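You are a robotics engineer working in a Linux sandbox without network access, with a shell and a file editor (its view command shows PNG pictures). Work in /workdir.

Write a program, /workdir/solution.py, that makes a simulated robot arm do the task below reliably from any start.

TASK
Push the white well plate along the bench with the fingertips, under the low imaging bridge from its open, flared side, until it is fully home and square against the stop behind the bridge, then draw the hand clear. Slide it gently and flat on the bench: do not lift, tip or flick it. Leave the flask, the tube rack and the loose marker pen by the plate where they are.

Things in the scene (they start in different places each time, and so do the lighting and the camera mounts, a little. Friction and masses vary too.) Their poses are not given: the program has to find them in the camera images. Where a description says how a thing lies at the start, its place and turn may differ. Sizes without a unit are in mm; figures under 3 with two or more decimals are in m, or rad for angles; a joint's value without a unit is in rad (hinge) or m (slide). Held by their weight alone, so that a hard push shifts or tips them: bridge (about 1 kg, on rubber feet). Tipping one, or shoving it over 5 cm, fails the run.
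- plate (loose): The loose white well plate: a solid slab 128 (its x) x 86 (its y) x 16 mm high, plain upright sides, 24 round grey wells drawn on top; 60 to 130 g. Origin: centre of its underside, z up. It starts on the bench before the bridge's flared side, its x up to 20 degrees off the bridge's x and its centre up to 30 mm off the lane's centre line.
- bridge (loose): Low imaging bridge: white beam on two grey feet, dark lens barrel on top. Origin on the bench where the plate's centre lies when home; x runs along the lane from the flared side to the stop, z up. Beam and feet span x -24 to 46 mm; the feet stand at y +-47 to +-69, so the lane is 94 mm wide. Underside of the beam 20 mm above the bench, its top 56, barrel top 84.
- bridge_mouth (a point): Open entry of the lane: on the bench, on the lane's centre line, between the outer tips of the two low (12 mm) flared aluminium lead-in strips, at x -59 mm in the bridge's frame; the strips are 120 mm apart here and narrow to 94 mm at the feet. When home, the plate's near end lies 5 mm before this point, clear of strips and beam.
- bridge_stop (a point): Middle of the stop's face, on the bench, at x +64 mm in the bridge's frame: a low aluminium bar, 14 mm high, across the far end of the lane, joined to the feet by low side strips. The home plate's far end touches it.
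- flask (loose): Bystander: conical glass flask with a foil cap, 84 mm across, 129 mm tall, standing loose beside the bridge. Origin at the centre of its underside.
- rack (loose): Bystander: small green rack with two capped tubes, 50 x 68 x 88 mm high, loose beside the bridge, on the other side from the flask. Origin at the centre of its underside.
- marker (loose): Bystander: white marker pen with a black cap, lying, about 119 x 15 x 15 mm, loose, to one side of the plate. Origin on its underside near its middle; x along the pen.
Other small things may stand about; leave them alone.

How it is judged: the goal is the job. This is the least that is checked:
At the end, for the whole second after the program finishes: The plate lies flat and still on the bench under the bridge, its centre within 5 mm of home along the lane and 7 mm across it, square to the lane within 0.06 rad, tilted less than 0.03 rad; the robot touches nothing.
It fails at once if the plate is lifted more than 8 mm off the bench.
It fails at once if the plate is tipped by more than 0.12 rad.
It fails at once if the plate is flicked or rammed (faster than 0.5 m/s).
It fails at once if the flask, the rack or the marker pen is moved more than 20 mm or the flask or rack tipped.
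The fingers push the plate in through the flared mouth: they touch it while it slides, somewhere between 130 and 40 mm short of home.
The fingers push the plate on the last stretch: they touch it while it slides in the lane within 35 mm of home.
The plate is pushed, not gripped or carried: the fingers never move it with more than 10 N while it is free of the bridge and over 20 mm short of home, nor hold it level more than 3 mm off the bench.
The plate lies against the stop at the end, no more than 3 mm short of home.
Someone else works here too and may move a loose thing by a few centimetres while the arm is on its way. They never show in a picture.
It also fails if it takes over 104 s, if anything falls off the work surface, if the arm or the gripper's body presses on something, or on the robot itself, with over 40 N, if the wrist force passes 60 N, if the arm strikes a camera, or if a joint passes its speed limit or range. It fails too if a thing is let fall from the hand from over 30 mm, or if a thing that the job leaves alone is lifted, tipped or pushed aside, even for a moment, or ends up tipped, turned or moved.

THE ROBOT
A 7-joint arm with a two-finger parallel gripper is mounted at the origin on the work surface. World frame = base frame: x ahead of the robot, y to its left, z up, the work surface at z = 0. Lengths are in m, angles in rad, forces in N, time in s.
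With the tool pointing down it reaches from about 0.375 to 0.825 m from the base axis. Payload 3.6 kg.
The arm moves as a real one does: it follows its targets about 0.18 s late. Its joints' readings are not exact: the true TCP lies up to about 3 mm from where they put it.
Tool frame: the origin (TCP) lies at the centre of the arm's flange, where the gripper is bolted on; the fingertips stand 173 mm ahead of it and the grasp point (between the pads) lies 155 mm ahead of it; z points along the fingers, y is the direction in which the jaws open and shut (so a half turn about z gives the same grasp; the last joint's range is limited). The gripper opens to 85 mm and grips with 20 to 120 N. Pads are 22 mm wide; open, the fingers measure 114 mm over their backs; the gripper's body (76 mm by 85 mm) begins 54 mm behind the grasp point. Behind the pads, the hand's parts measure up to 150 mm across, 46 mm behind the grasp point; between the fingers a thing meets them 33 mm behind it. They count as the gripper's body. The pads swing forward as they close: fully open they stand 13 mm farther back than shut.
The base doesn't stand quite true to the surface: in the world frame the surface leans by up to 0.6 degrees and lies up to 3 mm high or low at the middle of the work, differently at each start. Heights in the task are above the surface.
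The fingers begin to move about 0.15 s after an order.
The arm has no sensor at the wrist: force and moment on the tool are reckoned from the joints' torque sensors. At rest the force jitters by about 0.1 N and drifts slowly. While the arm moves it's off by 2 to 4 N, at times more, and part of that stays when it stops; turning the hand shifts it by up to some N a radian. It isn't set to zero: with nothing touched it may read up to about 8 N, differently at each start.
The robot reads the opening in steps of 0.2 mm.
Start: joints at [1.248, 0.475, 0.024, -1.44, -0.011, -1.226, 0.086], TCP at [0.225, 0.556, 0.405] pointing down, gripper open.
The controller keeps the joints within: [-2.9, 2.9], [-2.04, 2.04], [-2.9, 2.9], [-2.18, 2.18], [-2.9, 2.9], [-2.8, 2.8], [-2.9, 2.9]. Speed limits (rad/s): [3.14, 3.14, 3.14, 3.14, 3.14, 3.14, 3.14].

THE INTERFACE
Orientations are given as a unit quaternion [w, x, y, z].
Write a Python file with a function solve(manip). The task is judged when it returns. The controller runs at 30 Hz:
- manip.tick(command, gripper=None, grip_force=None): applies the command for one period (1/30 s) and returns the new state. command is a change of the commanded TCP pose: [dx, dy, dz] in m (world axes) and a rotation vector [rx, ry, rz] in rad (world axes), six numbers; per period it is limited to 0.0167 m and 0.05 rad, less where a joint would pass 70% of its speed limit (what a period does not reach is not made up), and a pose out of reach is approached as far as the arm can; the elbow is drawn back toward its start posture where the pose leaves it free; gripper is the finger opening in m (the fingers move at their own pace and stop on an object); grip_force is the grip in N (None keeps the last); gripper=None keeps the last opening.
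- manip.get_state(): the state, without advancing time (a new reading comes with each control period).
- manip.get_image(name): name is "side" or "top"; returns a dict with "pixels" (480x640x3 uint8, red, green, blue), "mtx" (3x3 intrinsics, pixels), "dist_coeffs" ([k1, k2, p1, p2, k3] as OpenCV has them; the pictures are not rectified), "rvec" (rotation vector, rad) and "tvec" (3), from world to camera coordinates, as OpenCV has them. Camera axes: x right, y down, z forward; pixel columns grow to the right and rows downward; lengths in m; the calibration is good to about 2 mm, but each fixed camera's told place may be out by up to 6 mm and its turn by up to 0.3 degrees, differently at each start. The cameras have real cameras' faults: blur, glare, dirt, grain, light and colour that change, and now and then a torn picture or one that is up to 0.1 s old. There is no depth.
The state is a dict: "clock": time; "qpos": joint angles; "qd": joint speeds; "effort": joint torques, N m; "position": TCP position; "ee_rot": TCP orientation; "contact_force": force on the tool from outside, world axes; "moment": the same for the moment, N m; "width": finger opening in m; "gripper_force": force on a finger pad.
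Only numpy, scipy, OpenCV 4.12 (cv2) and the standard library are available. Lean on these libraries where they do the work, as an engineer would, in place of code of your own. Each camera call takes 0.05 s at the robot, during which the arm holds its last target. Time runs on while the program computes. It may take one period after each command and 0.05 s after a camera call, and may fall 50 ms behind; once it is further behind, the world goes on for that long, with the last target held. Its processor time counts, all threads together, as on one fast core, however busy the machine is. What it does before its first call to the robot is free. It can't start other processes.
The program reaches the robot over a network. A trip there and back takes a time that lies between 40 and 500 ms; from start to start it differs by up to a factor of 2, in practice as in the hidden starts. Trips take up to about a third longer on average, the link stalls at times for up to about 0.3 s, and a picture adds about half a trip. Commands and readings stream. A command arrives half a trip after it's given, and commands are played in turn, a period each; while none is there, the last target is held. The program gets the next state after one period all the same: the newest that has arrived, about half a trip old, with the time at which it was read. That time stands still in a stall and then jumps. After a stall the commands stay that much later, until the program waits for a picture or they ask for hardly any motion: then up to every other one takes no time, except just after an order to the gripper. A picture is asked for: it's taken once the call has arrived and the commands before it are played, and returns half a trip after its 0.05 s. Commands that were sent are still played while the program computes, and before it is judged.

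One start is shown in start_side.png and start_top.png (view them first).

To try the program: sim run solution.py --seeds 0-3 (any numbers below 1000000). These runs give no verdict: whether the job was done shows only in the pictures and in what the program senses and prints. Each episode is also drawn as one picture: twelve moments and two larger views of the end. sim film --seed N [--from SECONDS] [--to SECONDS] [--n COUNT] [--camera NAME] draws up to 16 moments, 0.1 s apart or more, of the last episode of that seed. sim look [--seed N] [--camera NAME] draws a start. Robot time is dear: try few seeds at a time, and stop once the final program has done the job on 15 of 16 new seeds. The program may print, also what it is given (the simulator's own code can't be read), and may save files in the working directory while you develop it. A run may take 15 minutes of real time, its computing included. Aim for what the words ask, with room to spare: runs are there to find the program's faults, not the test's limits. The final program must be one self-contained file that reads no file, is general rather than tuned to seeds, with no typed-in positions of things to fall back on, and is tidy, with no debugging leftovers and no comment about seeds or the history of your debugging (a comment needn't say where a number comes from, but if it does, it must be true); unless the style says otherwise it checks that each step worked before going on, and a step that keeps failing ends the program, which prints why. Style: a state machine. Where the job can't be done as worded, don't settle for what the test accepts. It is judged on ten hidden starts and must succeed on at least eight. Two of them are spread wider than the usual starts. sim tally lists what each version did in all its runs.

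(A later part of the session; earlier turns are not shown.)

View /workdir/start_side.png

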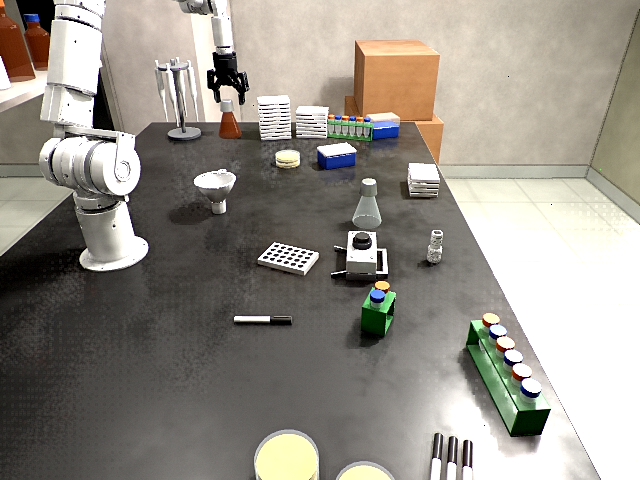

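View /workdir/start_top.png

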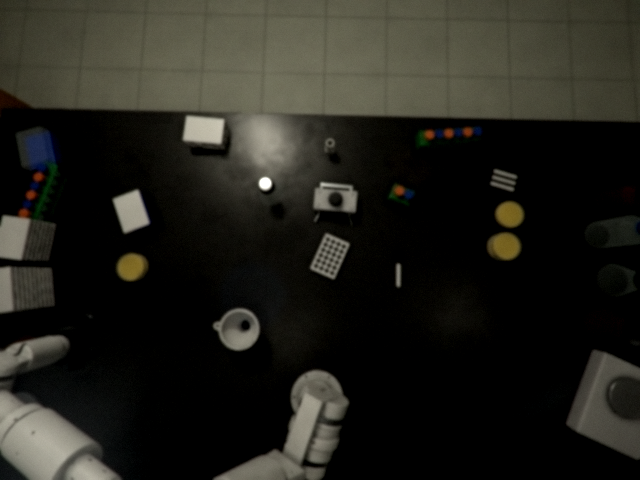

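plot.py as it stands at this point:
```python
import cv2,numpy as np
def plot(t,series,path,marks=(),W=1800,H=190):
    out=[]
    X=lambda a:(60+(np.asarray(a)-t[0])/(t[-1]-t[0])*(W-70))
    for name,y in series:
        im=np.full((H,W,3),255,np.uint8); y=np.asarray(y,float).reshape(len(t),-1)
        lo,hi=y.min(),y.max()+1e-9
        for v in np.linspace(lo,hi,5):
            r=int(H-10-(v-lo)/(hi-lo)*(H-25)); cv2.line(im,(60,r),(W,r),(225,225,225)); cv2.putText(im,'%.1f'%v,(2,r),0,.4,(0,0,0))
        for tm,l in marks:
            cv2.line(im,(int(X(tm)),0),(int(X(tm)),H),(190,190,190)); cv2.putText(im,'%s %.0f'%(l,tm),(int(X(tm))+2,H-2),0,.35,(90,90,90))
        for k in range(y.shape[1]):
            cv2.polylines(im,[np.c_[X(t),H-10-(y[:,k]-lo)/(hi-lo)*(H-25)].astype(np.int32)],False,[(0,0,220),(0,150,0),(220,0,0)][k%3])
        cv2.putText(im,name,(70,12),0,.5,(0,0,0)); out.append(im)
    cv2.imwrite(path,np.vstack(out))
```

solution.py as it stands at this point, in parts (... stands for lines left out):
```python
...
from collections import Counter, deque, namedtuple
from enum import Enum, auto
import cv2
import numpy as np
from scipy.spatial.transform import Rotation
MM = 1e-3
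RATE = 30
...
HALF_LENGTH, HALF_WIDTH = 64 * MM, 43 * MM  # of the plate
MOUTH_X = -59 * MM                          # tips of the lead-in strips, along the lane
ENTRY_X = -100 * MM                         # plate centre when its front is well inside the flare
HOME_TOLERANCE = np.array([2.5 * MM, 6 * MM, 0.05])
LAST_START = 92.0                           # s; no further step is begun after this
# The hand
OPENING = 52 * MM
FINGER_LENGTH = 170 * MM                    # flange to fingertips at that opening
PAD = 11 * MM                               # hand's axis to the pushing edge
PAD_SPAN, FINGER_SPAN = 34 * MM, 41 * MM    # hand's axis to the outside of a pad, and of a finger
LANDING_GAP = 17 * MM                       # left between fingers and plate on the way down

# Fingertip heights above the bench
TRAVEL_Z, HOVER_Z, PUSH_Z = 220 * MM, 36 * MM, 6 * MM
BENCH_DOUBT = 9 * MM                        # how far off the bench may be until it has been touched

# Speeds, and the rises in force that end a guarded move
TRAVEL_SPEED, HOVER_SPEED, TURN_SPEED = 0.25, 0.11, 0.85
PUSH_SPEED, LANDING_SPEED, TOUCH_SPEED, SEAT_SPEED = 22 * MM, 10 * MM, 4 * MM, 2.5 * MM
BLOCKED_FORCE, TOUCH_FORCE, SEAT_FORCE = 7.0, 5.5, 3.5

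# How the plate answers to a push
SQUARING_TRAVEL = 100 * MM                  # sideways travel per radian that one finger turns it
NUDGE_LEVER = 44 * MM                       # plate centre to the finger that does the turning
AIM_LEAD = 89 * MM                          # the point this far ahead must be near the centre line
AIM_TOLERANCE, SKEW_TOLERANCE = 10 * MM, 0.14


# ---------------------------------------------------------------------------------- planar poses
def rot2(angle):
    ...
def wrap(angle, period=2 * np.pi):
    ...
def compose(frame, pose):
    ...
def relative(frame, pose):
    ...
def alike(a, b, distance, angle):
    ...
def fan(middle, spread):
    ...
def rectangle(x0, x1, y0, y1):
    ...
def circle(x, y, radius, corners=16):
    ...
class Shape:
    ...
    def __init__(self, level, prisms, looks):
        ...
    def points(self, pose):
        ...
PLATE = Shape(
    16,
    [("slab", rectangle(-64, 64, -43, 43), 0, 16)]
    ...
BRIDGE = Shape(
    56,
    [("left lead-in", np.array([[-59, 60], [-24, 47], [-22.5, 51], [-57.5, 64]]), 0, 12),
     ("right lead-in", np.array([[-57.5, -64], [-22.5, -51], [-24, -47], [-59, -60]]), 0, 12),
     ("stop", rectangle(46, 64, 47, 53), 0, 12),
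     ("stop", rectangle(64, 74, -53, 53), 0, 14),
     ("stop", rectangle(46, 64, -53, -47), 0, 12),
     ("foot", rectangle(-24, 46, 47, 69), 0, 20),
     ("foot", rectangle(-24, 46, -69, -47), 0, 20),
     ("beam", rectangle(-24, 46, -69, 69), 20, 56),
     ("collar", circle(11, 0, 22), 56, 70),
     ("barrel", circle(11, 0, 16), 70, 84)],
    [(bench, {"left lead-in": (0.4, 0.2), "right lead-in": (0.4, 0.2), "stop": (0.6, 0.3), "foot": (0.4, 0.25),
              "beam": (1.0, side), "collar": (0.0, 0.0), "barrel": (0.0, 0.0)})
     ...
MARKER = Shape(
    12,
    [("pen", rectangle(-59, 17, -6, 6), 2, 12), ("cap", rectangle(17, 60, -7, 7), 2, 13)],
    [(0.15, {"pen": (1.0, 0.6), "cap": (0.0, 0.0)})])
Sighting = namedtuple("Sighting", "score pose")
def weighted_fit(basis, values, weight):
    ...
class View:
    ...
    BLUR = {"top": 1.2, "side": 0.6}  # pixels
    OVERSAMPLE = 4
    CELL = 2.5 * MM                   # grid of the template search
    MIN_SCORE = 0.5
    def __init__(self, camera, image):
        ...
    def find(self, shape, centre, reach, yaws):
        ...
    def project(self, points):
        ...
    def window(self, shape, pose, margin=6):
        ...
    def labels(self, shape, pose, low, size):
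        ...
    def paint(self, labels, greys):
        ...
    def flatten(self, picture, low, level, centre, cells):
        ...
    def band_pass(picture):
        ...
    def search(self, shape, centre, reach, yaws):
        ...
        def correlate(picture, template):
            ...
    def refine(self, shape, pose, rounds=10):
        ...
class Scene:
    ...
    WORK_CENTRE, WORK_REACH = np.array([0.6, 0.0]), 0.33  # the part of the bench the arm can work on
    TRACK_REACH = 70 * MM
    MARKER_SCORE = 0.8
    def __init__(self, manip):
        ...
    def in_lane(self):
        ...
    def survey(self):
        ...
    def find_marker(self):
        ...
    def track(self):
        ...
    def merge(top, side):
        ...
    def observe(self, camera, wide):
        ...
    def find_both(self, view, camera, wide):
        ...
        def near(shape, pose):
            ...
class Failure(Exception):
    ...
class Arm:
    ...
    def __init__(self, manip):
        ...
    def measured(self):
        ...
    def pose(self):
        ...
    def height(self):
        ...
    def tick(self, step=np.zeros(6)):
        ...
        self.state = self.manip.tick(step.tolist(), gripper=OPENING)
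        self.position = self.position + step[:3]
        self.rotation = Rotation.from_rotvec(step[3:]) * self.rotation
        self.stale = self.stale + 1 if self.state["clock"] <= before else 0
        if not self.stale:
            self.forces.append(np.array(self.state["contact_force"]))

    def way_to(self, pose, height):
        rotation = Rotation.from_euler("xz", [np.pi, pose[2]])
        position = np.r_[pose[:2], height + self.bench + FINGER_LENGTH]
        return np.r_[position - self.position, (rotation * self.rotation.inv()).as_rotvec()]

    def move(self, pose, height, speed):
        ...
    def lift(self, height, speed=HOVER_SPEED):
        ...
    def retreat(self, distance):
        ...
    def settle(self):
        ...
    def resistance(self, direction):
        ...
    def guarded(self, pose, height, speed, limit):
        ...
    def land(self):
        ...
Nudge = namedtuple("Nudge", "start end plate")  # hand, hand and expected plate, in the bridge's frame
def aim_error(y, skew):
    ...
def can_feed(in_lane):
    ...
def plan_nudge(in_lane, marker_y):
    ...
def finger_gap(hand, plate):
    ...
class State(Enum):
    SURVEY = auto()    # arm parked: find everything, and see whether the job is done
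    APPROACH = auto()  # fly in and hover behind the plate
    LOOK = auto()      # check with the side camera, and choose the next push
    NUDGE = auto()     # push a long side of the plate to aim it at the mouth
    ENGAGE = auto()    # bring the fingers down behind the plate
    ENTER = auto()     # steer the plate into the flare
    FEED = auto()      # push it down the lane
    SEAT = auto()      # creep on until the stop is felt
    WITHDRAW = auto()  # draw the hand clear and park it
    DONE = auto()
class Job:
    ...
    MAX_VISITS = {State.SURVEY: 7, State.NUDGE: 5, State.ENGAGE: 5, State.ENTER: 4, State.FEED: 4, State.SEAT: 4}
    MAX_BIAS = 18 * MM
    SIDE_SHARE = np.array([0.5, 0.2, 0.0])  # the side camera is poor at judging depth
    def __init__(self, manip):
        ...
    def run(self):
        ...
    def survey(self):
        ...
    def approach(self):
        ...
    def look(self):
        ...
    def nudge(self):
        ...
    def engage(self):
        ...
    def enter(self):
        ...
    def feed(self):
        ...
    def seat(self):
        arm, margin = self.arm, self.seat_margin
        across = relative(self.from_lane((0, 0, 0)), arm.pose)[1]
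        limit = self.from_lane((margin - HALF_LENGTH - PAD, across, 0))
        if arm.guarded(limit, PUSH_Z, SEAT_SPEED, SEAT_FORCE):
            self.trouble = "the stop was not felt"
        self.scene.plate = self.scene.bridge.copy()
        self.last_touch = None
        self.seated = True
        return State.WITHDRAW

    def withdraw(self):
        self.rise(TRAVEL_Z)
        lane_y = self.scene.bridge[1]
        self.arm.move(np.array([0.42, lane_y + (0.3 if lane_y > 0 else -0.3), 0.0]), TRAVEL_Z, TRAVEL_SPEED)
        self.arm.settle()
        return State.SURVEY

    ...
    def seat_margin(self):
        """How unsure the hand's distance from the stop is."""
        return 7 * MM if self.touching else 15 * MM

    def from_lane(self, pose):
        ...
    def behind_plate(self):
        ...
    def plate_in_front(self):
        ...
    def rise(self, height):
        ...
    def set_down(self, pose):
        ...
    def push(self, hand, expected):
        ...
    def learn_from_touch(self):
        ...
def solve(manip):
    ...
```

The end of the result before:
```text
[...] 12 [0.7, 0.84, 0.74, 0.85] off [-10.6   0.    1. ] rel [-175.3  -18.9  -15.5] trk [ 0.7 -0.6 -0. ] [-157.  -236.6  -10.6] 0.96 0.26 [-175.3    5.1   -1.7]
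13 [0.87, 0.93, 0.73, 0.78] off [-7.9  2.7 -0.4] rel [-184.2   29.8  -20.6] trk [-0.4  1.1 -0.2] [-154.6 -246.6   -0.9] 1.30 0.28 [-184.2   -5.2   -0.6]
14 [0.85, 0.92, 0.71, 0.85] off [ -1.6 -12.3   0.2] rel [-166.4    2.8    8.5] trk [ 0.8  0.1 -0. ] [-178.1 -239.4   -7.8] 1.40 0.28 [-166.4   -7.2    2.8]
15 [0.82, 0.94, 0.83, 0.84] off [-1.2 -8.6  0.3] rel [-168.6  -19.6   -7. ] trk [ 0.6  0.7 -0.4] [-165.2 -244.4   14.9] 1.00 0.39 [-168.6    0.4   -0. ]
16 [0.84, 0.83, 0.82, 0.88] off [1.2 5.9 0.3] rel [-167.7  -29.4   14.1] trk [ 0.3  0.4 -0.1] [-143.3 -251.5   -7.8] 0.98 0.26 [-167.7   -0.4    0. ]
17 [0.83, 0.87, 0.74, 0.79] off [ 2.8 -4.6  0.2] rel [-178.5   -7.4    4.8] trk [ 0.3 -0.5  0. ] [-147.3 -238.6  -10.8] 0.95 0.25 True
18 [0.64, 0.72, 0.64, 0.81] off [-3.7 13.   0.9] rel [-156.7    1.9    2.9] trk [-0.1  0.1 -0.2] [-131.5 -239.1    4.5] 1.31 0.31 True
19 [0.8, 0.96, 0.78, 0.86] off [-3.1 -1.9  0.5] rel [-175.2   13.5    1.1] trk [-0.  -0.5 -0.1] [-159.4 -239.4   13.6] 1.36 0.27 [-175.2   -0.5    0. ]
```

```bash
cd /workdir; cat > tail.py <<'E'

import pickle, os
np.set_printoptions(precision=1,suppress=True,linewidth=200)
def solve(manip):
    cv2.setNumThreads(1)
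    U=np.array([1000,1000,57.3]); log=[]; ims=[]; tag=['']
    class P:
        def get_state(s): return manip.get_state()
        def tick(s,c,**k):
            st=manip.tick(c,**k); log.append((tag[0],job.arm.position.copy(),st)); return st
        def get_image(s,n):
            im=manip.get_image(n); ims.append((tag[0],n,im,manip.get_state(),job.scene.bridge,job.scene.plate,job.scene.side_offset)); return im
    job=Job(P())
    for st in State:
        if st is State.DONE: continue
        def w(f=getattr(job,st.name.lower()),n=st.name):
            tag[0]=n; r=f(); s=job.scene
            if s.plate is not None: print('%5.1f %-8s'%(manip.get_state()['clock'],n),'rel',s.in_lane*U,'B',s.bridge*U,'bias',(job.bias*U)[:2],'bench %.1f'%(job.arm.bench*1000), job.trouble if job.trouble[:2]!='no' else '', s.side_offset*U if n=='SURVEY' else '')
            return r
        setattr(job,st.name.lower(),w)
    try: job.run()
    finally:
        i=0
        while os.path.exists(f"/workdir/data/run{i}.pkl"): i+=1
        print('log',i); pickle.dump((log,ims),open(f"/workdir/data/run{i}.pkl","wb"))
E
cat solution.py tail.py > dev.py; time sim run dev.py --seeds 0-2
```

```text
seed 0: ran (43.18 s, 2.5 s of it while the program computed)
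  peaks (forces smoothed over 0.04 s; joint_speed as a share of its limit): {'wrist_N': 18.73, 'joint_speed': 0.61}
  printed:
      2.5 SURVEY   rel [-162.    25.5    9.3] B [585.9  -6.7 -17.1] bias [-2.9  0.7] bench 0.0  [-5.8  3.4  0.3]
      7.6 APPROACH rel [-162.    25.5    9.3] B [585.9  -6.7 -17.1] bias [-2.9  0.7] bench 0.0  
      8.4 LOOK     rel [-161.6   25.1    9.2] B [585.9  -6.7 -17.1] bias [-2.9  0.7] bench 0.0  
     18.1 NUDGE    rel [-161.6    0.1    0. ] B [585.9  -6.7 -17.1] bias [-2.9  0.7] bench 4.4  
     19.0 LOOK     rel [-169.8    3.3   -0.8] B [585.9  -6.7 -17.1] bias [-4.  -2.8] bench 4.4  
     23.2 ENGAGE   rel [-169.8    3.3   -0.8] B [585.9  -6.7 -17.1] bias [-4.  -2.8] bench 4.4  
     24.0 LOOK     rel [-169.5    3.5   -1. ] B [585.9  -6.7 -17.1] bias [-4.  -2.8] bench 4.4  
     28.5 ENTER    rel [-100.   -0.    0.] B [585.9  -6.7 -17.1] bias [-4.  -2.8] bench 4.4  
     29.6 LOOK     rel [-98.5  -1.5  -1.1] B [585.9  -6.7 -17.1] bias [-4.7 -2.5] bench 4.4  
     33.9 FEED     rel [-7.  0.  0.] B [585.9  -6.7 -17.1] bias [-4.7 -2.5] bench 4.4  
     36.5 SEAT     rel [0. 0. 0.] B [585.9  -6.7 -17.1] bias [-4.7 -2.5] bench 4.4  
     39.9 WITHDRAW rel [0. 0. 0.] B [585.9  -6.7 -17.1] bias [-4.7 -2.5] bench 4.4  
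     41.8 SURVEY   rel [-1.4  0.6  0.7] B [587.4  -7.2 -17.7] bias [-4.7 -2.5] bench 4.4  [-5.8  3.4  0.3]
    Plate home: -1.4 mm along the lane, +0.6 mm across, +0.012 rad.
    log 1
seed 1: ran (33.9 s, 2.35 s of it while the program computed)
  peaks (forces smoothed over 0.04 s; joint_speed as a share of its limit): {'wrist_N': 22.1, 'joint_speed': 0.33}
  printed:
      2.1 SURVEY   rel [-174.    -2.7   -3.4] B [645.7  20.2  15.4] bias [ 3.7 -3.7] bench 0.0  [  7.4 -18.4  -0.9]
      7.8 APPROACH rel [-174.    -2.7   -3.4] B [645.7  20.2  15.4] bias [ 3.7 -3.7] bench 0.0  
      8.6 LOOK     rel [-173.7   -1.5   -3.4] B [645.7  20.2  15.4] bias [ 3.7 -3.7] bench 0.0  
     13.7 ENGAGE   rel [-173.7   -1.5   -3.4] B [645.7  20.2  15.4] bias [ 3.7 -3.7] bench 1.8  
     14.6 LOOK     rel [-173.8   -1.6   -3.4] B [645.7  20.2  15.4] bias [ 3.7 -3.7] bench 1.8  
     19.0 ENTER    rel [-100.    0.    0.] B [645.7  20.2  15.4] bias [ 3.7 -3.7] bench 1.8  
     19.7 LOOK     rel [-99.3  -1.4  -0.1] B [645.7  20.2  15.4] bias [ 3.1 -3.8] bench 1.8  
     24.0 FEED     rel [-7. -0.  0.] B [645.7  20.2  15.4] bias [ 3.1 -3.8] bench 1.8  
     27.6 SEAT     rel [0. 0. 0.] B [645.7  20.2  15.4] bias [ 3.1 -3.8] bench 1.8  
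     30.8 WITHDRAW rel [0. 0. 0.] B [645.7  20.2  15.4] bias [ 3.1 -3.8] bench 1.8  
     32.5 SURVEY   rel [ 1.2 -0.  -0.1] B [645.3  19.3  16. ] bias [ 3.1 -3.8] bench 1.8  [  7.4 -18.4  -0.9]
    Plate home: +1.2 mm along the lane, -0.0 mm across, -0.001 rad.
    log 0
seed 2: ran (52.8 s, 2.52 s of it while the program computed)
  peaks (forces smoothed over 0.04 s; joint_speed as a share of its limit): {'wrist_N': 13.34, 'joint_speed': 0.41}
  printed:
      2.1 SURVEY   rel [-166.9   12.9  -17.9] B [645.5  -4.4 -14. ] bias [-1.5  0.4] bench 0.0  [-3.   1.8  0.3]
      7.4 APPROACH rel [-166.9   12.9  -17.9] B [645.5  -4.4 -14. ] bias [-1.5  0.4] bench 0.0  
      8.2 LOOK     rel [-166.6   12.2  -18. ] B [645.5  -4.4 -14. ] bias [-1.5  0.4] bench 0.0  
     18.5 NUDGE    rel [-166.6  -17.8   -0.8] B [645.5  -4.4 -14. ] bias [-1.5  0.4] bench 1.1  
     19.3 LOOK     rel [-157.   -19.9   -7.2] B [645.5  -4.4 -14. ] bias [-2.2 -2.3] bench 1.1  
     29.8 NUDGE    rel [-157.     0.1    0. ] B [645.5  -4.4 -14. ] bias [-2.2 -2.3] bench 1.1  
     30.6 LOOK     rel [-163.4   -3.3    0.1] B [645.5  -4.4 -14. ] bias [-1.3  1.1] bench 1.1  
     33.1 ENGAGE   rel [-163.4   -3.3    0.1] B [645.5  -4.4 -14. ] bias [-1.3  1.1] bench 1.1  
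     34.0 LOOK     rel [-163.4   -3.2    0.1] B [645.5  -4.4 -14. ] bias [-1.3  1.1] bench 1.1  
     38.0 ENTER    rel [-100.   -0.    0.] B [645.5  -4.4 -14. ] bias [-1.3  1.1] bench 1.1  
     38.9 LOOK     rel [-93.9   0.4  -0.6] B [645.5  -4.4 -14. ] bias [-6.9  2.5] bench 1.1  
     42.9 FEED     rel [-7.  0.  0.] B [645.5  -4.4 -14. ] bias [-6.9  2.5] bench 1.1  
     46.4 SEAT     rel [0. 0. 0.] B [645.5  -4.4 -14. ] bias [-6.9  2.5] bench 1.1  
     49.8 WITHDRAW rel [0. 0. 0.] B [645.5  -4.4 -14. ] bias [-6.9  2.5] bench 1.1  
     51.4 SURVEY   rel [ 0.9  0.6 -0.6] B [645.7  -5.3 -13.6] bias [-6.9  2.5] bench 1.1  [-3.   1.8  0.3]
    Plate home: +0.9 mm along the lane, +0.6 mm across, -0.011 rad.
    log 2
seed 0 drawn, picture: /workdir/pics/film_24_0.png
seed 1 drawn, picture: /workdir/pics/film_24_1.png
seed 2 drawn, picture: /workdir/pics/film_24_2.png
3 run

real	1m3.585s
user	0m0.029s
sys	0m0.016s
```

```bash
cd /workdir; cat > pl.py <<'E'
import pickle,numpy as np,sys,cv2
from plot import plot
o=[]
for i in sys.argv[1:]:
    L,ims=pickle.load(open(f'data/run{i}.pkl','rb'))
    t=np.arange(len(L))/30
    yaw=ims[-1][4][2];R=np.array([[np.cos(yaw),np.sin(yaw),0],[-np.sin(yaw),np.cos(yaw),0],[0,0,1]])
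    F=np.array([s['contact_force'] for _,_,s in L])@R.T;P=np.array([s['position'] for _,_,s in L])*1000
    mk=[(t[k],L[k][0]) for k in range(len(L)) if k==0 or L[k][0]!=L[k-1][0]]
    plot(t,[('F lane '+i,np.clip(F-np.median(F,0),-14,8)),('z',np.clip(P[:,2],165,190))][:2],'z.png',mk,H=200);o.append(cv2.imread('z.png'))
cv2.imwrite('z.png',np.vstack(o))
E
python3 pl.py 0 1 2
```

View /workdir/z.png

View /workdir/pics/film_24_2.png

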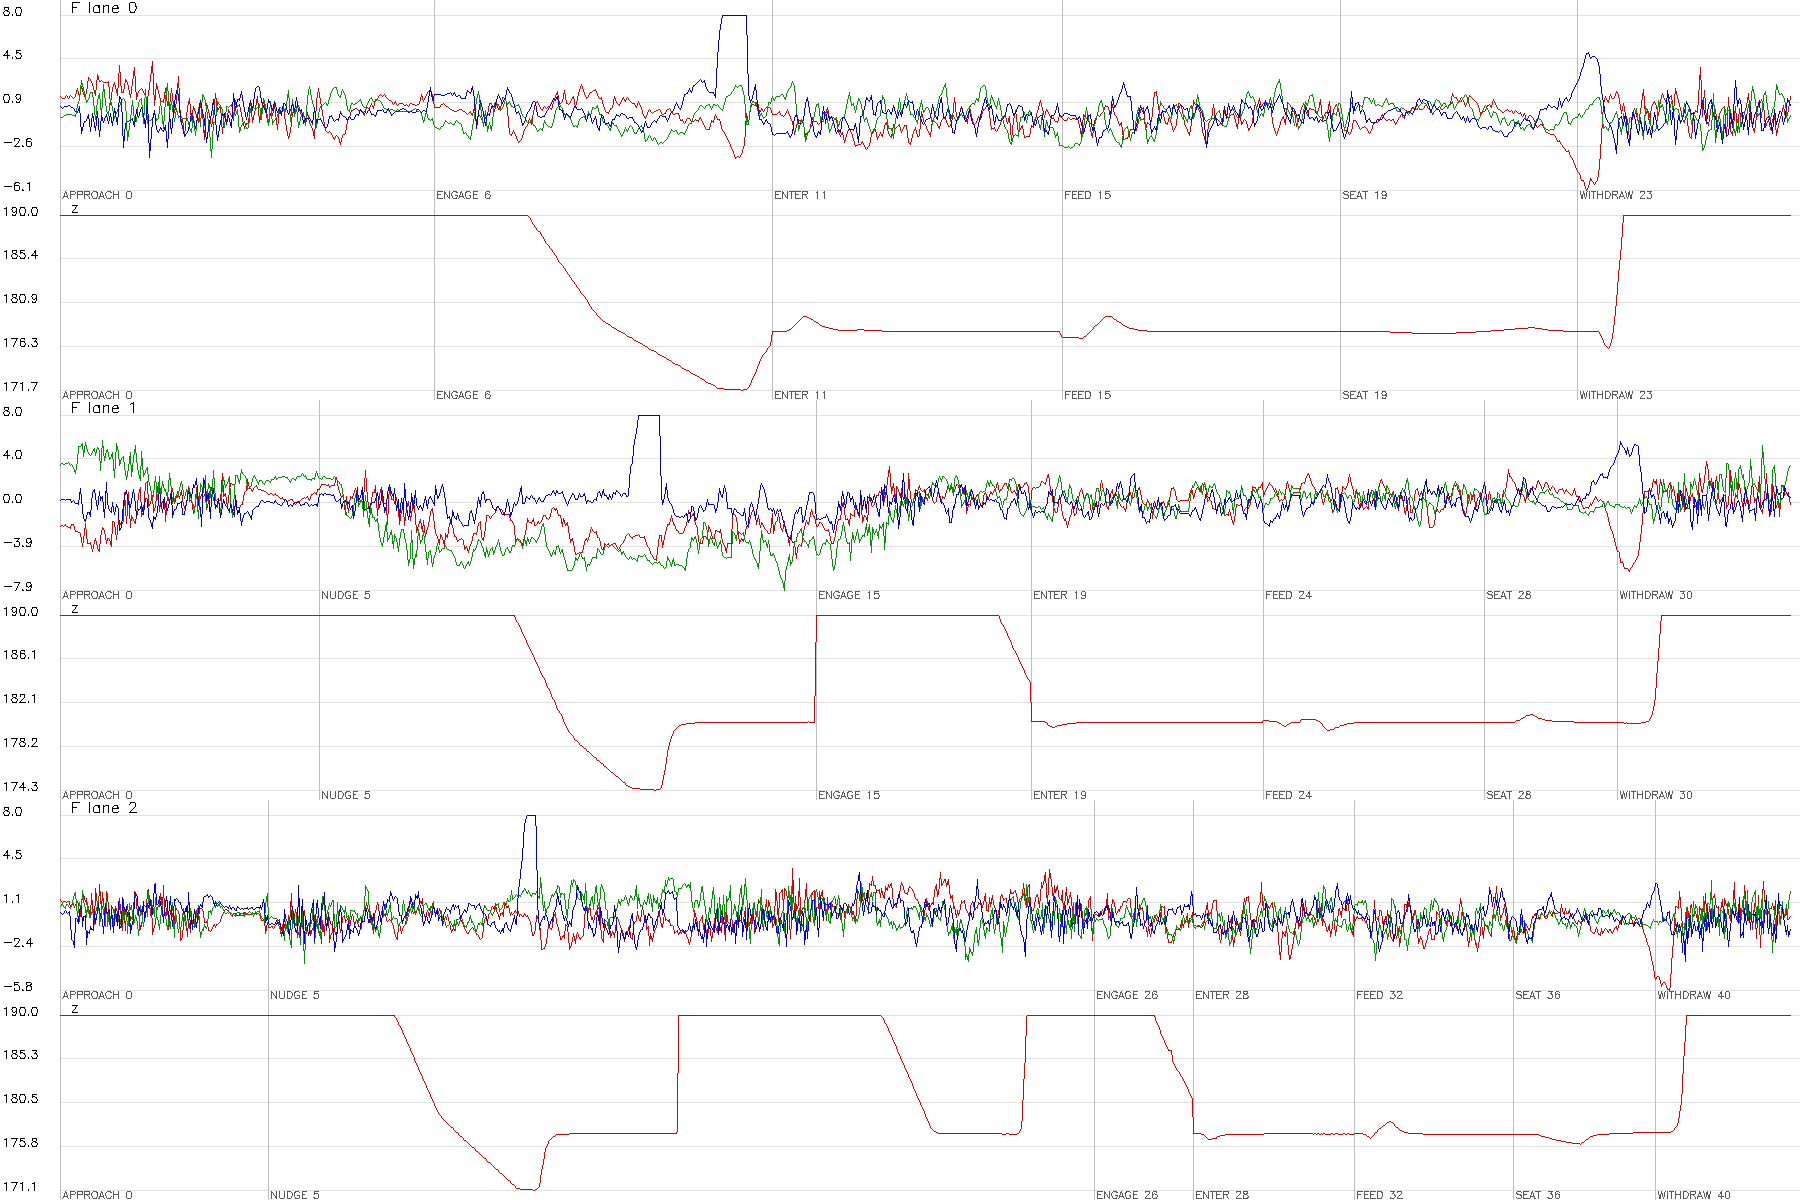

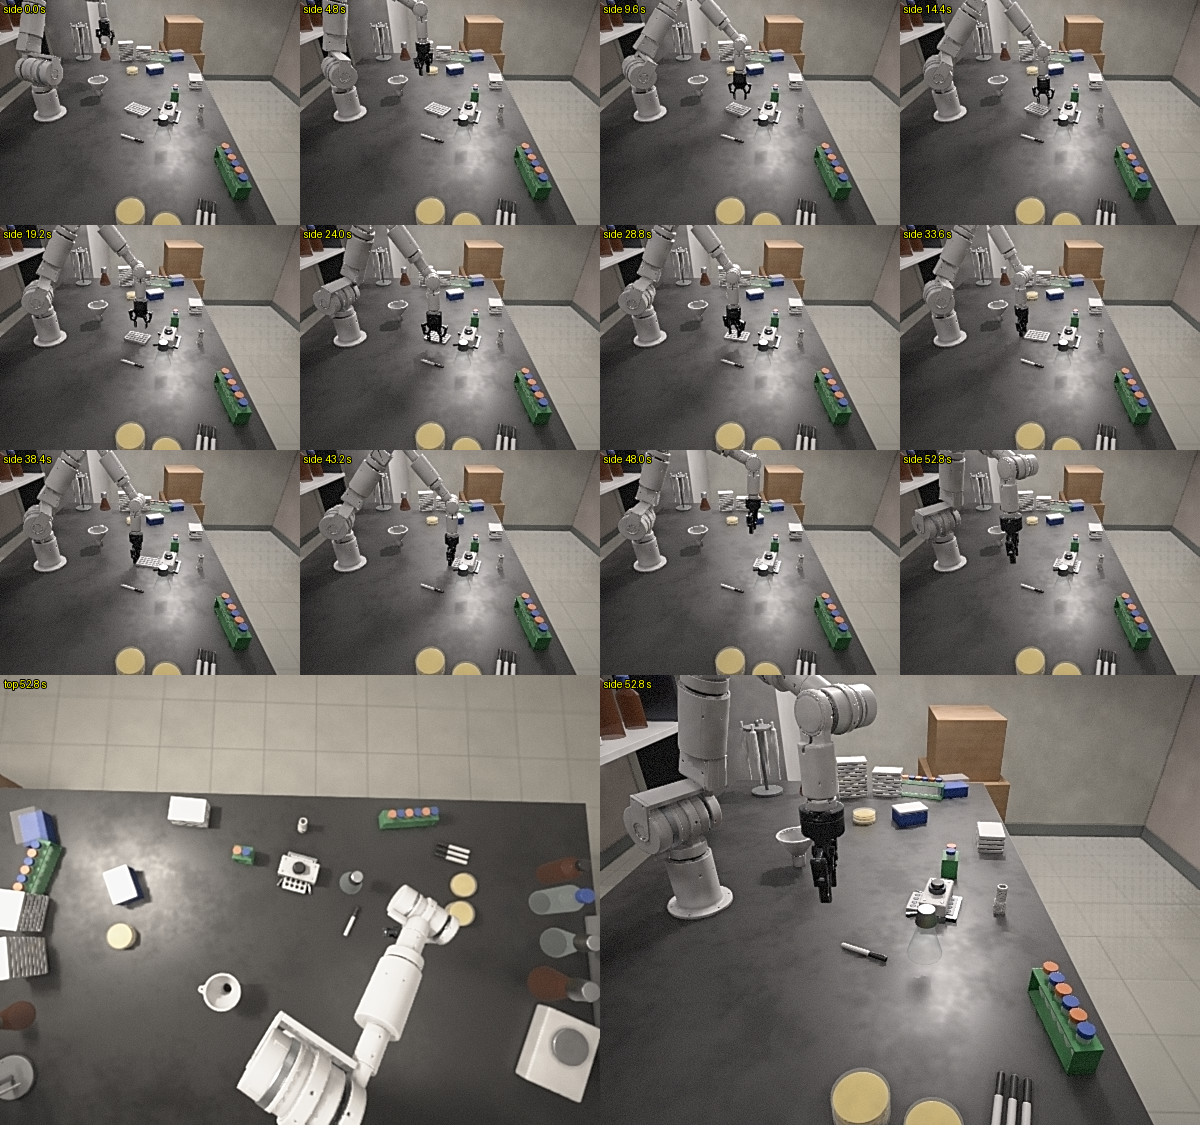

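```bash
cd /workdir; python3 - <<'E'
s=open('solution.py').read()
def rep(a,b):
    global s
    assert s.count(a)==1,a
    s=s.replace(a,b)
rep("SQUARING_TRAVEL = 100 * MM","SQUARING_TRAVEL = 130 * MM")
rep("""        if arm.guarded(limit, PUSH_Z, SEAT_SPEED, SEAT_FORCE):
            self.trouble = "the stop was not felt"
""","""        ahead = np.array([np.cos(limit[2]), np.sin(limit[2]), 0.0])
        while not arm.guarded(limit, PUSH_Z, SEAT_SPEED, SEAT_FORCE):
            arm.wait(0.25)
            if arm.resistance(ahead) > 0.7 * SEAT_FORCE:  # it lasts, so it is not noise
                break
        else:
            self.trouble = "the stop was not felt"
""")
rep("""    def way_to(self""","""    def wait(self, seconds):
        for _ in range(round(seconds * RATE)):
            self.tick()

    def way_to(self""")
rep("""        lane_y = self.scene.bridge[1]
        self.arm.move(np.array([0.42, lane_y + (0.3 if lane_y > 0 else -0.3), 0.0]), TRAVEL_Z, TRAVEL_SPEED)
""","""        parking = np.array([PARKING_X, max(self.scene.bridge[1], 0.0) + PARKING_ASIDE, 0.0])
        self.arm.move(parking, TRAVEL_Z, TRAVEL_SPEED)
""")
rep("""
# Fingertip heights""","""PARKING_X, PARKING_ASIDE = 0.42, 0.3        # left of the lane, the arm hides it from neither camera

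# Fingertip heights""")
rep("return 7 * MM if","return 9 * MM if")
open('solution.py','w').write(s)
E
cat solution.py tail.py > dev.py; sim run dev.py --seeds 3-8 | grep -v -E "APPROACH|ENGAGE|FEED|drawn|printed"
```

```text
seed 3: ran (104.79 s, 5.71 s of it while the program computed)
  peaks (forces smoothed over 0.04 s; joint_speed as a share of its limit): {'wrist_N': 14.4, 'joint_speed': 0.36}
      2.5 SURVEY   rel [-181.4   -5.2  -13.3] B [629.1  -6.3   2.7] bias [ 0.6 -1.7] bench 0.0  [ 1.2 -8.3  0.2]
      7.7 LOOK     rel [-180.3   -5.9  -13.1] B [629.1  -6.3   2.7] bias [ 0.6 -1.7] bench 0.0  
     20.9 NUDGE    rel [-180.3   12.1   -5.2] B [629.1  -6.3   2.7] bias [ 0.6 -1.7] bench -2.4  
     21.9 LOOK     rel [-185.6    7.4   -6.7] B [629.1  -6.3   2.7] bias [0.3 4.1] bench -2.4  
     25.4 LOOK     rel [-185.6    7.3   -6.7] B [629.1  -6.3   2.7] bias [0.3 4.1] bench -2.4  
     30.6 ENTER    rel [-100.    0.    0.] B [629.1  -6.3   2.7] bias [0.3 4.1] bench -2.4  
     31.6 LOOK     rel [-96.6   1.    0.3] B [629.1  -6.3   2.7] bias [-2.9  3.9] bench -2.4  
     40.7 SEAT     rel [0. 0. 0.] B [629.1  -6.3   2.7] bias [-2.9  3.9] bench -2.4  
     44.2 WITHDRAW rel [0. 0. 0.] B [629.1  -6.3   2.7] bias [-2.9  3.9] bench -2.4  
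     46.0 SURVEY   rel [ 3.4  0.2 -1.1] B [629.2  -6.    2.7] bias [-2.9  3.9] bench -2.4 the plate was not seen to be home [ 1.2 -8.3  0.2]
     50.2 LOOK     rel [ 0.9  1.7 -0.3] B [629.2  -6.    2.7] bias [-2.9  3.9] bench -2.4 the plate was not seen to be home 
     53.3 LOOK     rel [ 1.   1.6 -0.4] B [629.2  -6.    2.7] bias [-2.9  3.9] bench -2.4 the plate was not seen to be home 
     59.7 SEAT     rel [0. 0. 0.] B [629.2  -6.    2.7] bias [-2.9  3.9] bench -2.4 the plate was not seen to be home 
     63.1 WITHDRAW rel [0. 0. 0.] B [629.2  -6.    2.7] bias [-2.9  3.9] bench -2.4 the plate was not seen to be home 
     64.8 SURVEY   rel [ 3.4  0.5 -1. ] B [631.6  -6.1   2.9] bias [-2.9  3.9] bench -2.4 the plate was not seen to be home [ 1.2 -8.3  0.2]
     69.0 LOOK     rel [ 0.8  1.8 -0.1] B [631.6  -6.1   2.9] bias [-2.9  3.9] bench -2.4 the plate was not seen to be home 
     72.1 LOOK     rel [0.8 2.3 0.4] B [631.6  -6.1   2.9] bias [-2.9  3.9] bench -2.4 the plate was not seen to be home 
     78.5 SEAT     rel [0. 0. 0.] B [631.6  -6.1   2.9] bias [-2.9  3.9] bench -2.4 the plate was not seen to be home 
     81.9 WITHDRAW rel [0. 0. 0.] B [631.6  -6.1   2.9] bias [-2.9  3.9] bench -2.4 the plate was not seen to be home 
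     83.7 SURVEY   rel [ 3.3 -0.3 -1.9] B [633.9  -6.    3.2] bias [-2.9  3.9] bench -2.4 the plate was not seen to be home [ 1.2 -8.3  0.2]
     88.0 LOOK     rel [ 1.1  1.4 -0.5] B [633.9  -6.    3.2] bias [-2.9  3.9] bench -2.4 the plate was not seen to be home 
     91.3 LOOK     rel [ 1.1  1.5 -0.4] B [633.9  -6.    3.2] bias [-2.9  3.9] bench -2.4 the plate was not seen to be home 
     97.8 SEAT     rel [0. 0. 0.] B [633.9  -6.    3.2] bias [-2.9  3.9] bench -2.4 the plate was not seen to be home 
    101.3 WITHDRAW rel [0. 0. 0.] B [633.9  -6.    3.2] bias [-2.9  3.9] bench -2.4 the plate was not seen to be home 
    103.1 SURVEY   rel [ 3.8  0.4 -0.8] B [636.3  -6.    3.3] bias [-2.9  3.9] bench -2.4 the plate was not seen to be home [ 1.2 -8.3  0.2]
    log 8
seed 4: ran (47.93 s, 2.47 s of it while the program computed)
  peaks (forces smoothed over 0.04 s; joint_speed as a share of its limit): {'wrist_N': 28.31, 'joint_speed': 0.39}
      2.9 SURVEY   rel [-167.7   -5.8  -13.3] B [595.4   2.  -14.4] bias [-0.1  0.7] bench 0.0  [-0.1  3.4  0.2]
      9.3 LOOK     rel [-168.    -5.5  -13.4] B [595.4   2.  -14.4] bias [-0.1  0.7] bench 0.0  
     20.9 NUDGE    rel [-168.    13.5   -5.1] B [595.4   2.  -14.4] bias [-0.1  0.7] bench 4.5  
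     22.0 LOOK     rel [-174.8   14.    -6.1] B [595.4   2.  -14.4] bias [-0.   0.9] bench 4.5  
     25.7 LOOK     rel [-174.8   13.9   -6. ] B [595.4   2.  -14.4] bias [-0.   0.9] bench 4.5  
     30.4 ENTER    rel [-100.    0.    0.] B [595.4   2.  -14.4] bias [-0.   0.9] bench 4.5  
     31.5 LOOK     rel [-103.9   -0.4   -0.6] B [595.4   2.  -14.4] bias [ 4.  -0.2] bench 4.5  
     40.0 SEAT     rel [0. 0. 0.] B [595.4   2.  -14.4] bias [ 4.  -0.2] bench 4.5  
     43.4 WITHDRAW rel [0. 0. 0.] B [595.4   2.  -14.4] bias [ 4.  -0.2] bench 4.5  
     46.4 SURVEY   rel [-0.6 -0.4  0.2] B [596.6   1.8 -15.1] bias [ 4.  -0.2] bench 4.5  [-0.1  3.4  0.2]
    Plate home: -0.6 mm along the lane, -0.4 mm across, +0.003 rad.
    log 4
seed 5: ran (77.73 s, 4.99 s of it while the program computed)
  peaks (forces smoothed over 0.04 s; joint_speed as a share of its limit): {'wrist_N': 40.93, 'joint_speed': 0.43}
      2.7 SURVEY   rel [-183.6   -6.9  -18.3] B [613.6 176.1  -7.6] bias [-1.1  1.2] bench 0.0  [-2.2  5.9  0.8]
      7.7 LOOK     rel [-180.4  -14.   -18.5] B [613.6 176.1  -7.6] bias [-1.1  1.2] bench 0.0  
     21.2 NUDGE    rel [-180.4   15.    -5.7] B [613.6 176.1  -7.6] bias [-1.1  1.2] bench 0.7  
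     22.2 LOOK     rel [-190.3   11.3   -7. ] B [613.6 176.1  -7.6] bias [-0.5  5.7] bench 0.7  
     25.9 LOOK     rel [-191.4   12.8   -7.4] B [613.6 176.1  -7.6] bias [-0.5  5.7] bench 0.7  
     31.3 ENTER    rel [-100.    0.    0.] B [613.6 176.1  -7.6] bias [-0.5  5.7] bench 0.7  
     32.9 LOOK     rel [-100.3    7.5   -2.3] B [613.6 176.1  -7.6] bias [1.5 5.4] bench 0.7  
     37.4 LOOK     rel [-52.8   2.3   7.2] B [613.6 176.1  -7.6] bias [1.5 5.4] bench 0.7  
     44.7 WITHDRAW rel [-52.8   2.3   7.2] B [613.6 176.1  -7.6] bias [1.5 5.4] bench 0.7 the fingers met something on the way down 
     46.8 SURVEY   rel [-98.    4.2  -0.8] B [613.6 175.6  -7.5] bias [1.5 5.4] bench 0.7 the fingers met something on the way down [-2.2  5.9  0.8]
     51.3 LOOK     rel [-51.1   1.2   3. ] B [613.6 175.6  -7.5] bias [1.5 5.4] bench 0.7 the fingers met something on the way down 
     57.0 WITHDRAW rel [-51.1   1.2   3. ] B [613.6 175.6  -7.5] bias [1.5 5.4] bench 0.7 the fingers met something on the way down 
     59.2 SURVEY   rel [-98.    4.1  -0.8] B [613.6 175.6  -7.5] bias [1.5 5.4] bench 0.7 the fingers met something on the way down [-2.2  5.9  0.8]
     63.7 LOOK     rel [-53.6   1.3   2.6] B [613.6 175.6  -7.5] bias [1.5 5.4] bench 0.7 the fingers met something on the way down 
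     69.2 WITHDRAW rel [-53.6   1.3   2.6] B [613.6 175.6  -7.5] bias [1.5 5.4] bench 0.7 the fingers met something on the way down 
     71.2 SURVEY   rel [-97.8   4.1  -0.7] B [613.5 175.6  -7.5] bias [1.5 5.4] bench 0.7 the fingers met something on the way down [-2.2  5.9  0.8]
     75.8 LOOK     rel [-66.2   0.1   3.2] B [613.5 175.6  -7.5] bias [1.5 5.4] bench 0.7 the fingers met something on the way down 
    log 5
seed 6: ran (34.34 s, 2.02 s of it while the program computed)
  peaks (forces smoothed over 0.04 s; joint_speed as a share of its limit): {'wrist_N': 22.07, 'joint_speed': 0.21}
      2.5 SURVEY   rel [-155.7    9.6   -7.1] B [660.4  19.8  -4. ] bias [2.  1.8] bench 0.0  [ 4.   8.8 -0.4]
      8.7 LOOK     rel [-155.6   10.1   -7.1] B [660.4  19.8  -4. ] bias [2.  1.8] bench 0.0  
     14.3 LOOK     rel [-155.5   10.1   -7.1] B [660.4  19.8  -4. ] bias [2.  1.8] bench 4.2  
     18.3 ENTER    rel [-100.    0.    0.] B [660.4  19.8  -4. ] bias [2.  1.8] bench 4.2  
     19.3 LOOK     rel [-98.6  -0.8   0. ] B [660.4  19.8  -4. ] bias [0.6 1.9] bench 4.2  
     28.0 SEAT     rel [0. 0. 0.] B [660.4  19.8  -4. ] bias [0.6 1.9] bench 4.2  
     31.2 WITHDRAW rel [0. 0. 0.] B [660.4  19.8  -4. ] bias [0.6 1.9] bench 4.2  
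     33.0 SURVEY   rel [ 0.7 -0.9 -0.2] B [661.6  19.4  -4.2] bias [0.6 1.9] bench 4.2  [ 4.   8.8 -0.4]
    Plate home: +0.7 mm along the lane, -0.9 mm across, -0.004 rad.
    log 3
seed 7: ran (48.17 s, 2.55 s of it while the program computed)
  peaks (forces smoothed over 0.04 s; joint_speed as a share of its limit): {'wrist_N': 25.78, 'joint_speed': 0.63}
      2.9 SURVEY   rel [-178.6   21.4   13.1] B [597.4  71.7  -9.3] bias [-2.6  1.4] bench 0.0  [-5.3  7.1  0.2]
      7.8 LOOK     rel [-177.9   21.8   13.3] B [597.4  71.7  -9.3] bias [-2.6  1.4] bench 0.0  
     19.3 NUDGE    rel [-177.9   -4.2    1.8] B [597.4  71.7  -9.3] bias [-2.6  1.4] bench 3.7  
     20.6 LOOK     rel [-186.4   -3.8    2.1] B [597.4  71.7  -9.3] bias [-2.7  0.8] bench 3.7  
     26.4 LOOK     rel [-186.4   -3.7    2. ] B [597.4  71.7  -9.3] bias [-2.7  0.8] bench 3.7  
     31.6 ENTER    rel [-100.   -0.    0.] B [597.4  71.7  -9.3] bias [-2.7  0.8] bench 3.7  
     32.6 LOOK     rel [-101.     1.1   -0. ] B [597.4  71.7  -9.3] bias [-1.7  0.6] bench 3.7  
     41.0 SEAT     rel [0. 0. 0.] B [597.4  71.7  -9.3] bias [-1.7  0.6] bench 3.7  
     44.3 WITHDRAW rel [0. 0. 0.] B [597.4  71.7  -9.3] bias [-1.7  0.6] bench 3.7  
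     46.7 SURVEY   rel [ 0.2  2.3 -0.2] B [597.5  70.7  -9.2] bias [-1.7  0.6] bench 3.7  [-5.3  7.1  0.2]
    Plate home: +0.2 mm along the lane, +2.3 mm across, -0.003 rad.
    log 6
seed 8: ran (44.89 s, 2.42 s of it while the program computed)
  peaks (forces smoothed over 0.04 s; joint_speed as a share of its limit): {'wrist_N': 19.56, 'joint_speed': 0.34}
      2.2 SURVEY   rel [-157.8   -5.1   -5.1] B [597.9   6.9   9.8] bias [-0.3 -1.2] bench 0.0  [-0.6 -5.9 -0.2]
      9.0 LOOK     rel [-157.7   -4.9   -5.1] B [597.9   6.9   9.8] bias [-0.3 -1.2] bench 0.0  
     20.5 NUDGE    rel [-157.7    3.1   -1.5] B [597.9   6.9   9.8] bias [-0.3 -1.2] bench 0.8  
     21.4 LOOK     rel [-159.4    0.    -2.2] B [597.9   6.9   9.8] bias [-0.9  2.3] bench 0.8  
     24.7 LOOK     rel [-159.5    0.    -2.1] B [597.9   6.9   9.8] bias [-0.9  2.3] bench 0.8  
     28.5 ENTER    rel [-100.   -0.    0.] B [597.9   6.9   9.8] bias [-0.9  2.3] bench 0.8  
     29.4 LOOK     rel [-100.7   -1.2   -0.4] B [597.9   6.9   9.8] bias [-0.   2.4] bench 0.8  
     38.0 SEAT     rel [0. 0. 0.] B [597.9   6.9   9.8] bias [-0.   2.4] bench 0.8  
     41.4 WITHDRAW rel [0. 0. 0.] B [597.9   6.9   9.8] bias [-0.   2.4] bench 0.8  
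     43.5 SURVEY   rel [ 1.6 -1.3  0.4] B [598.4   7.6   9.4] bias [-0.   2.4] bench 0.8  [-0.6 -5.9 -0.2]
    Plate home: +1.6 mm along the lane, -1.3 mm across, +0.008 rad.
    log 7
6 run
```

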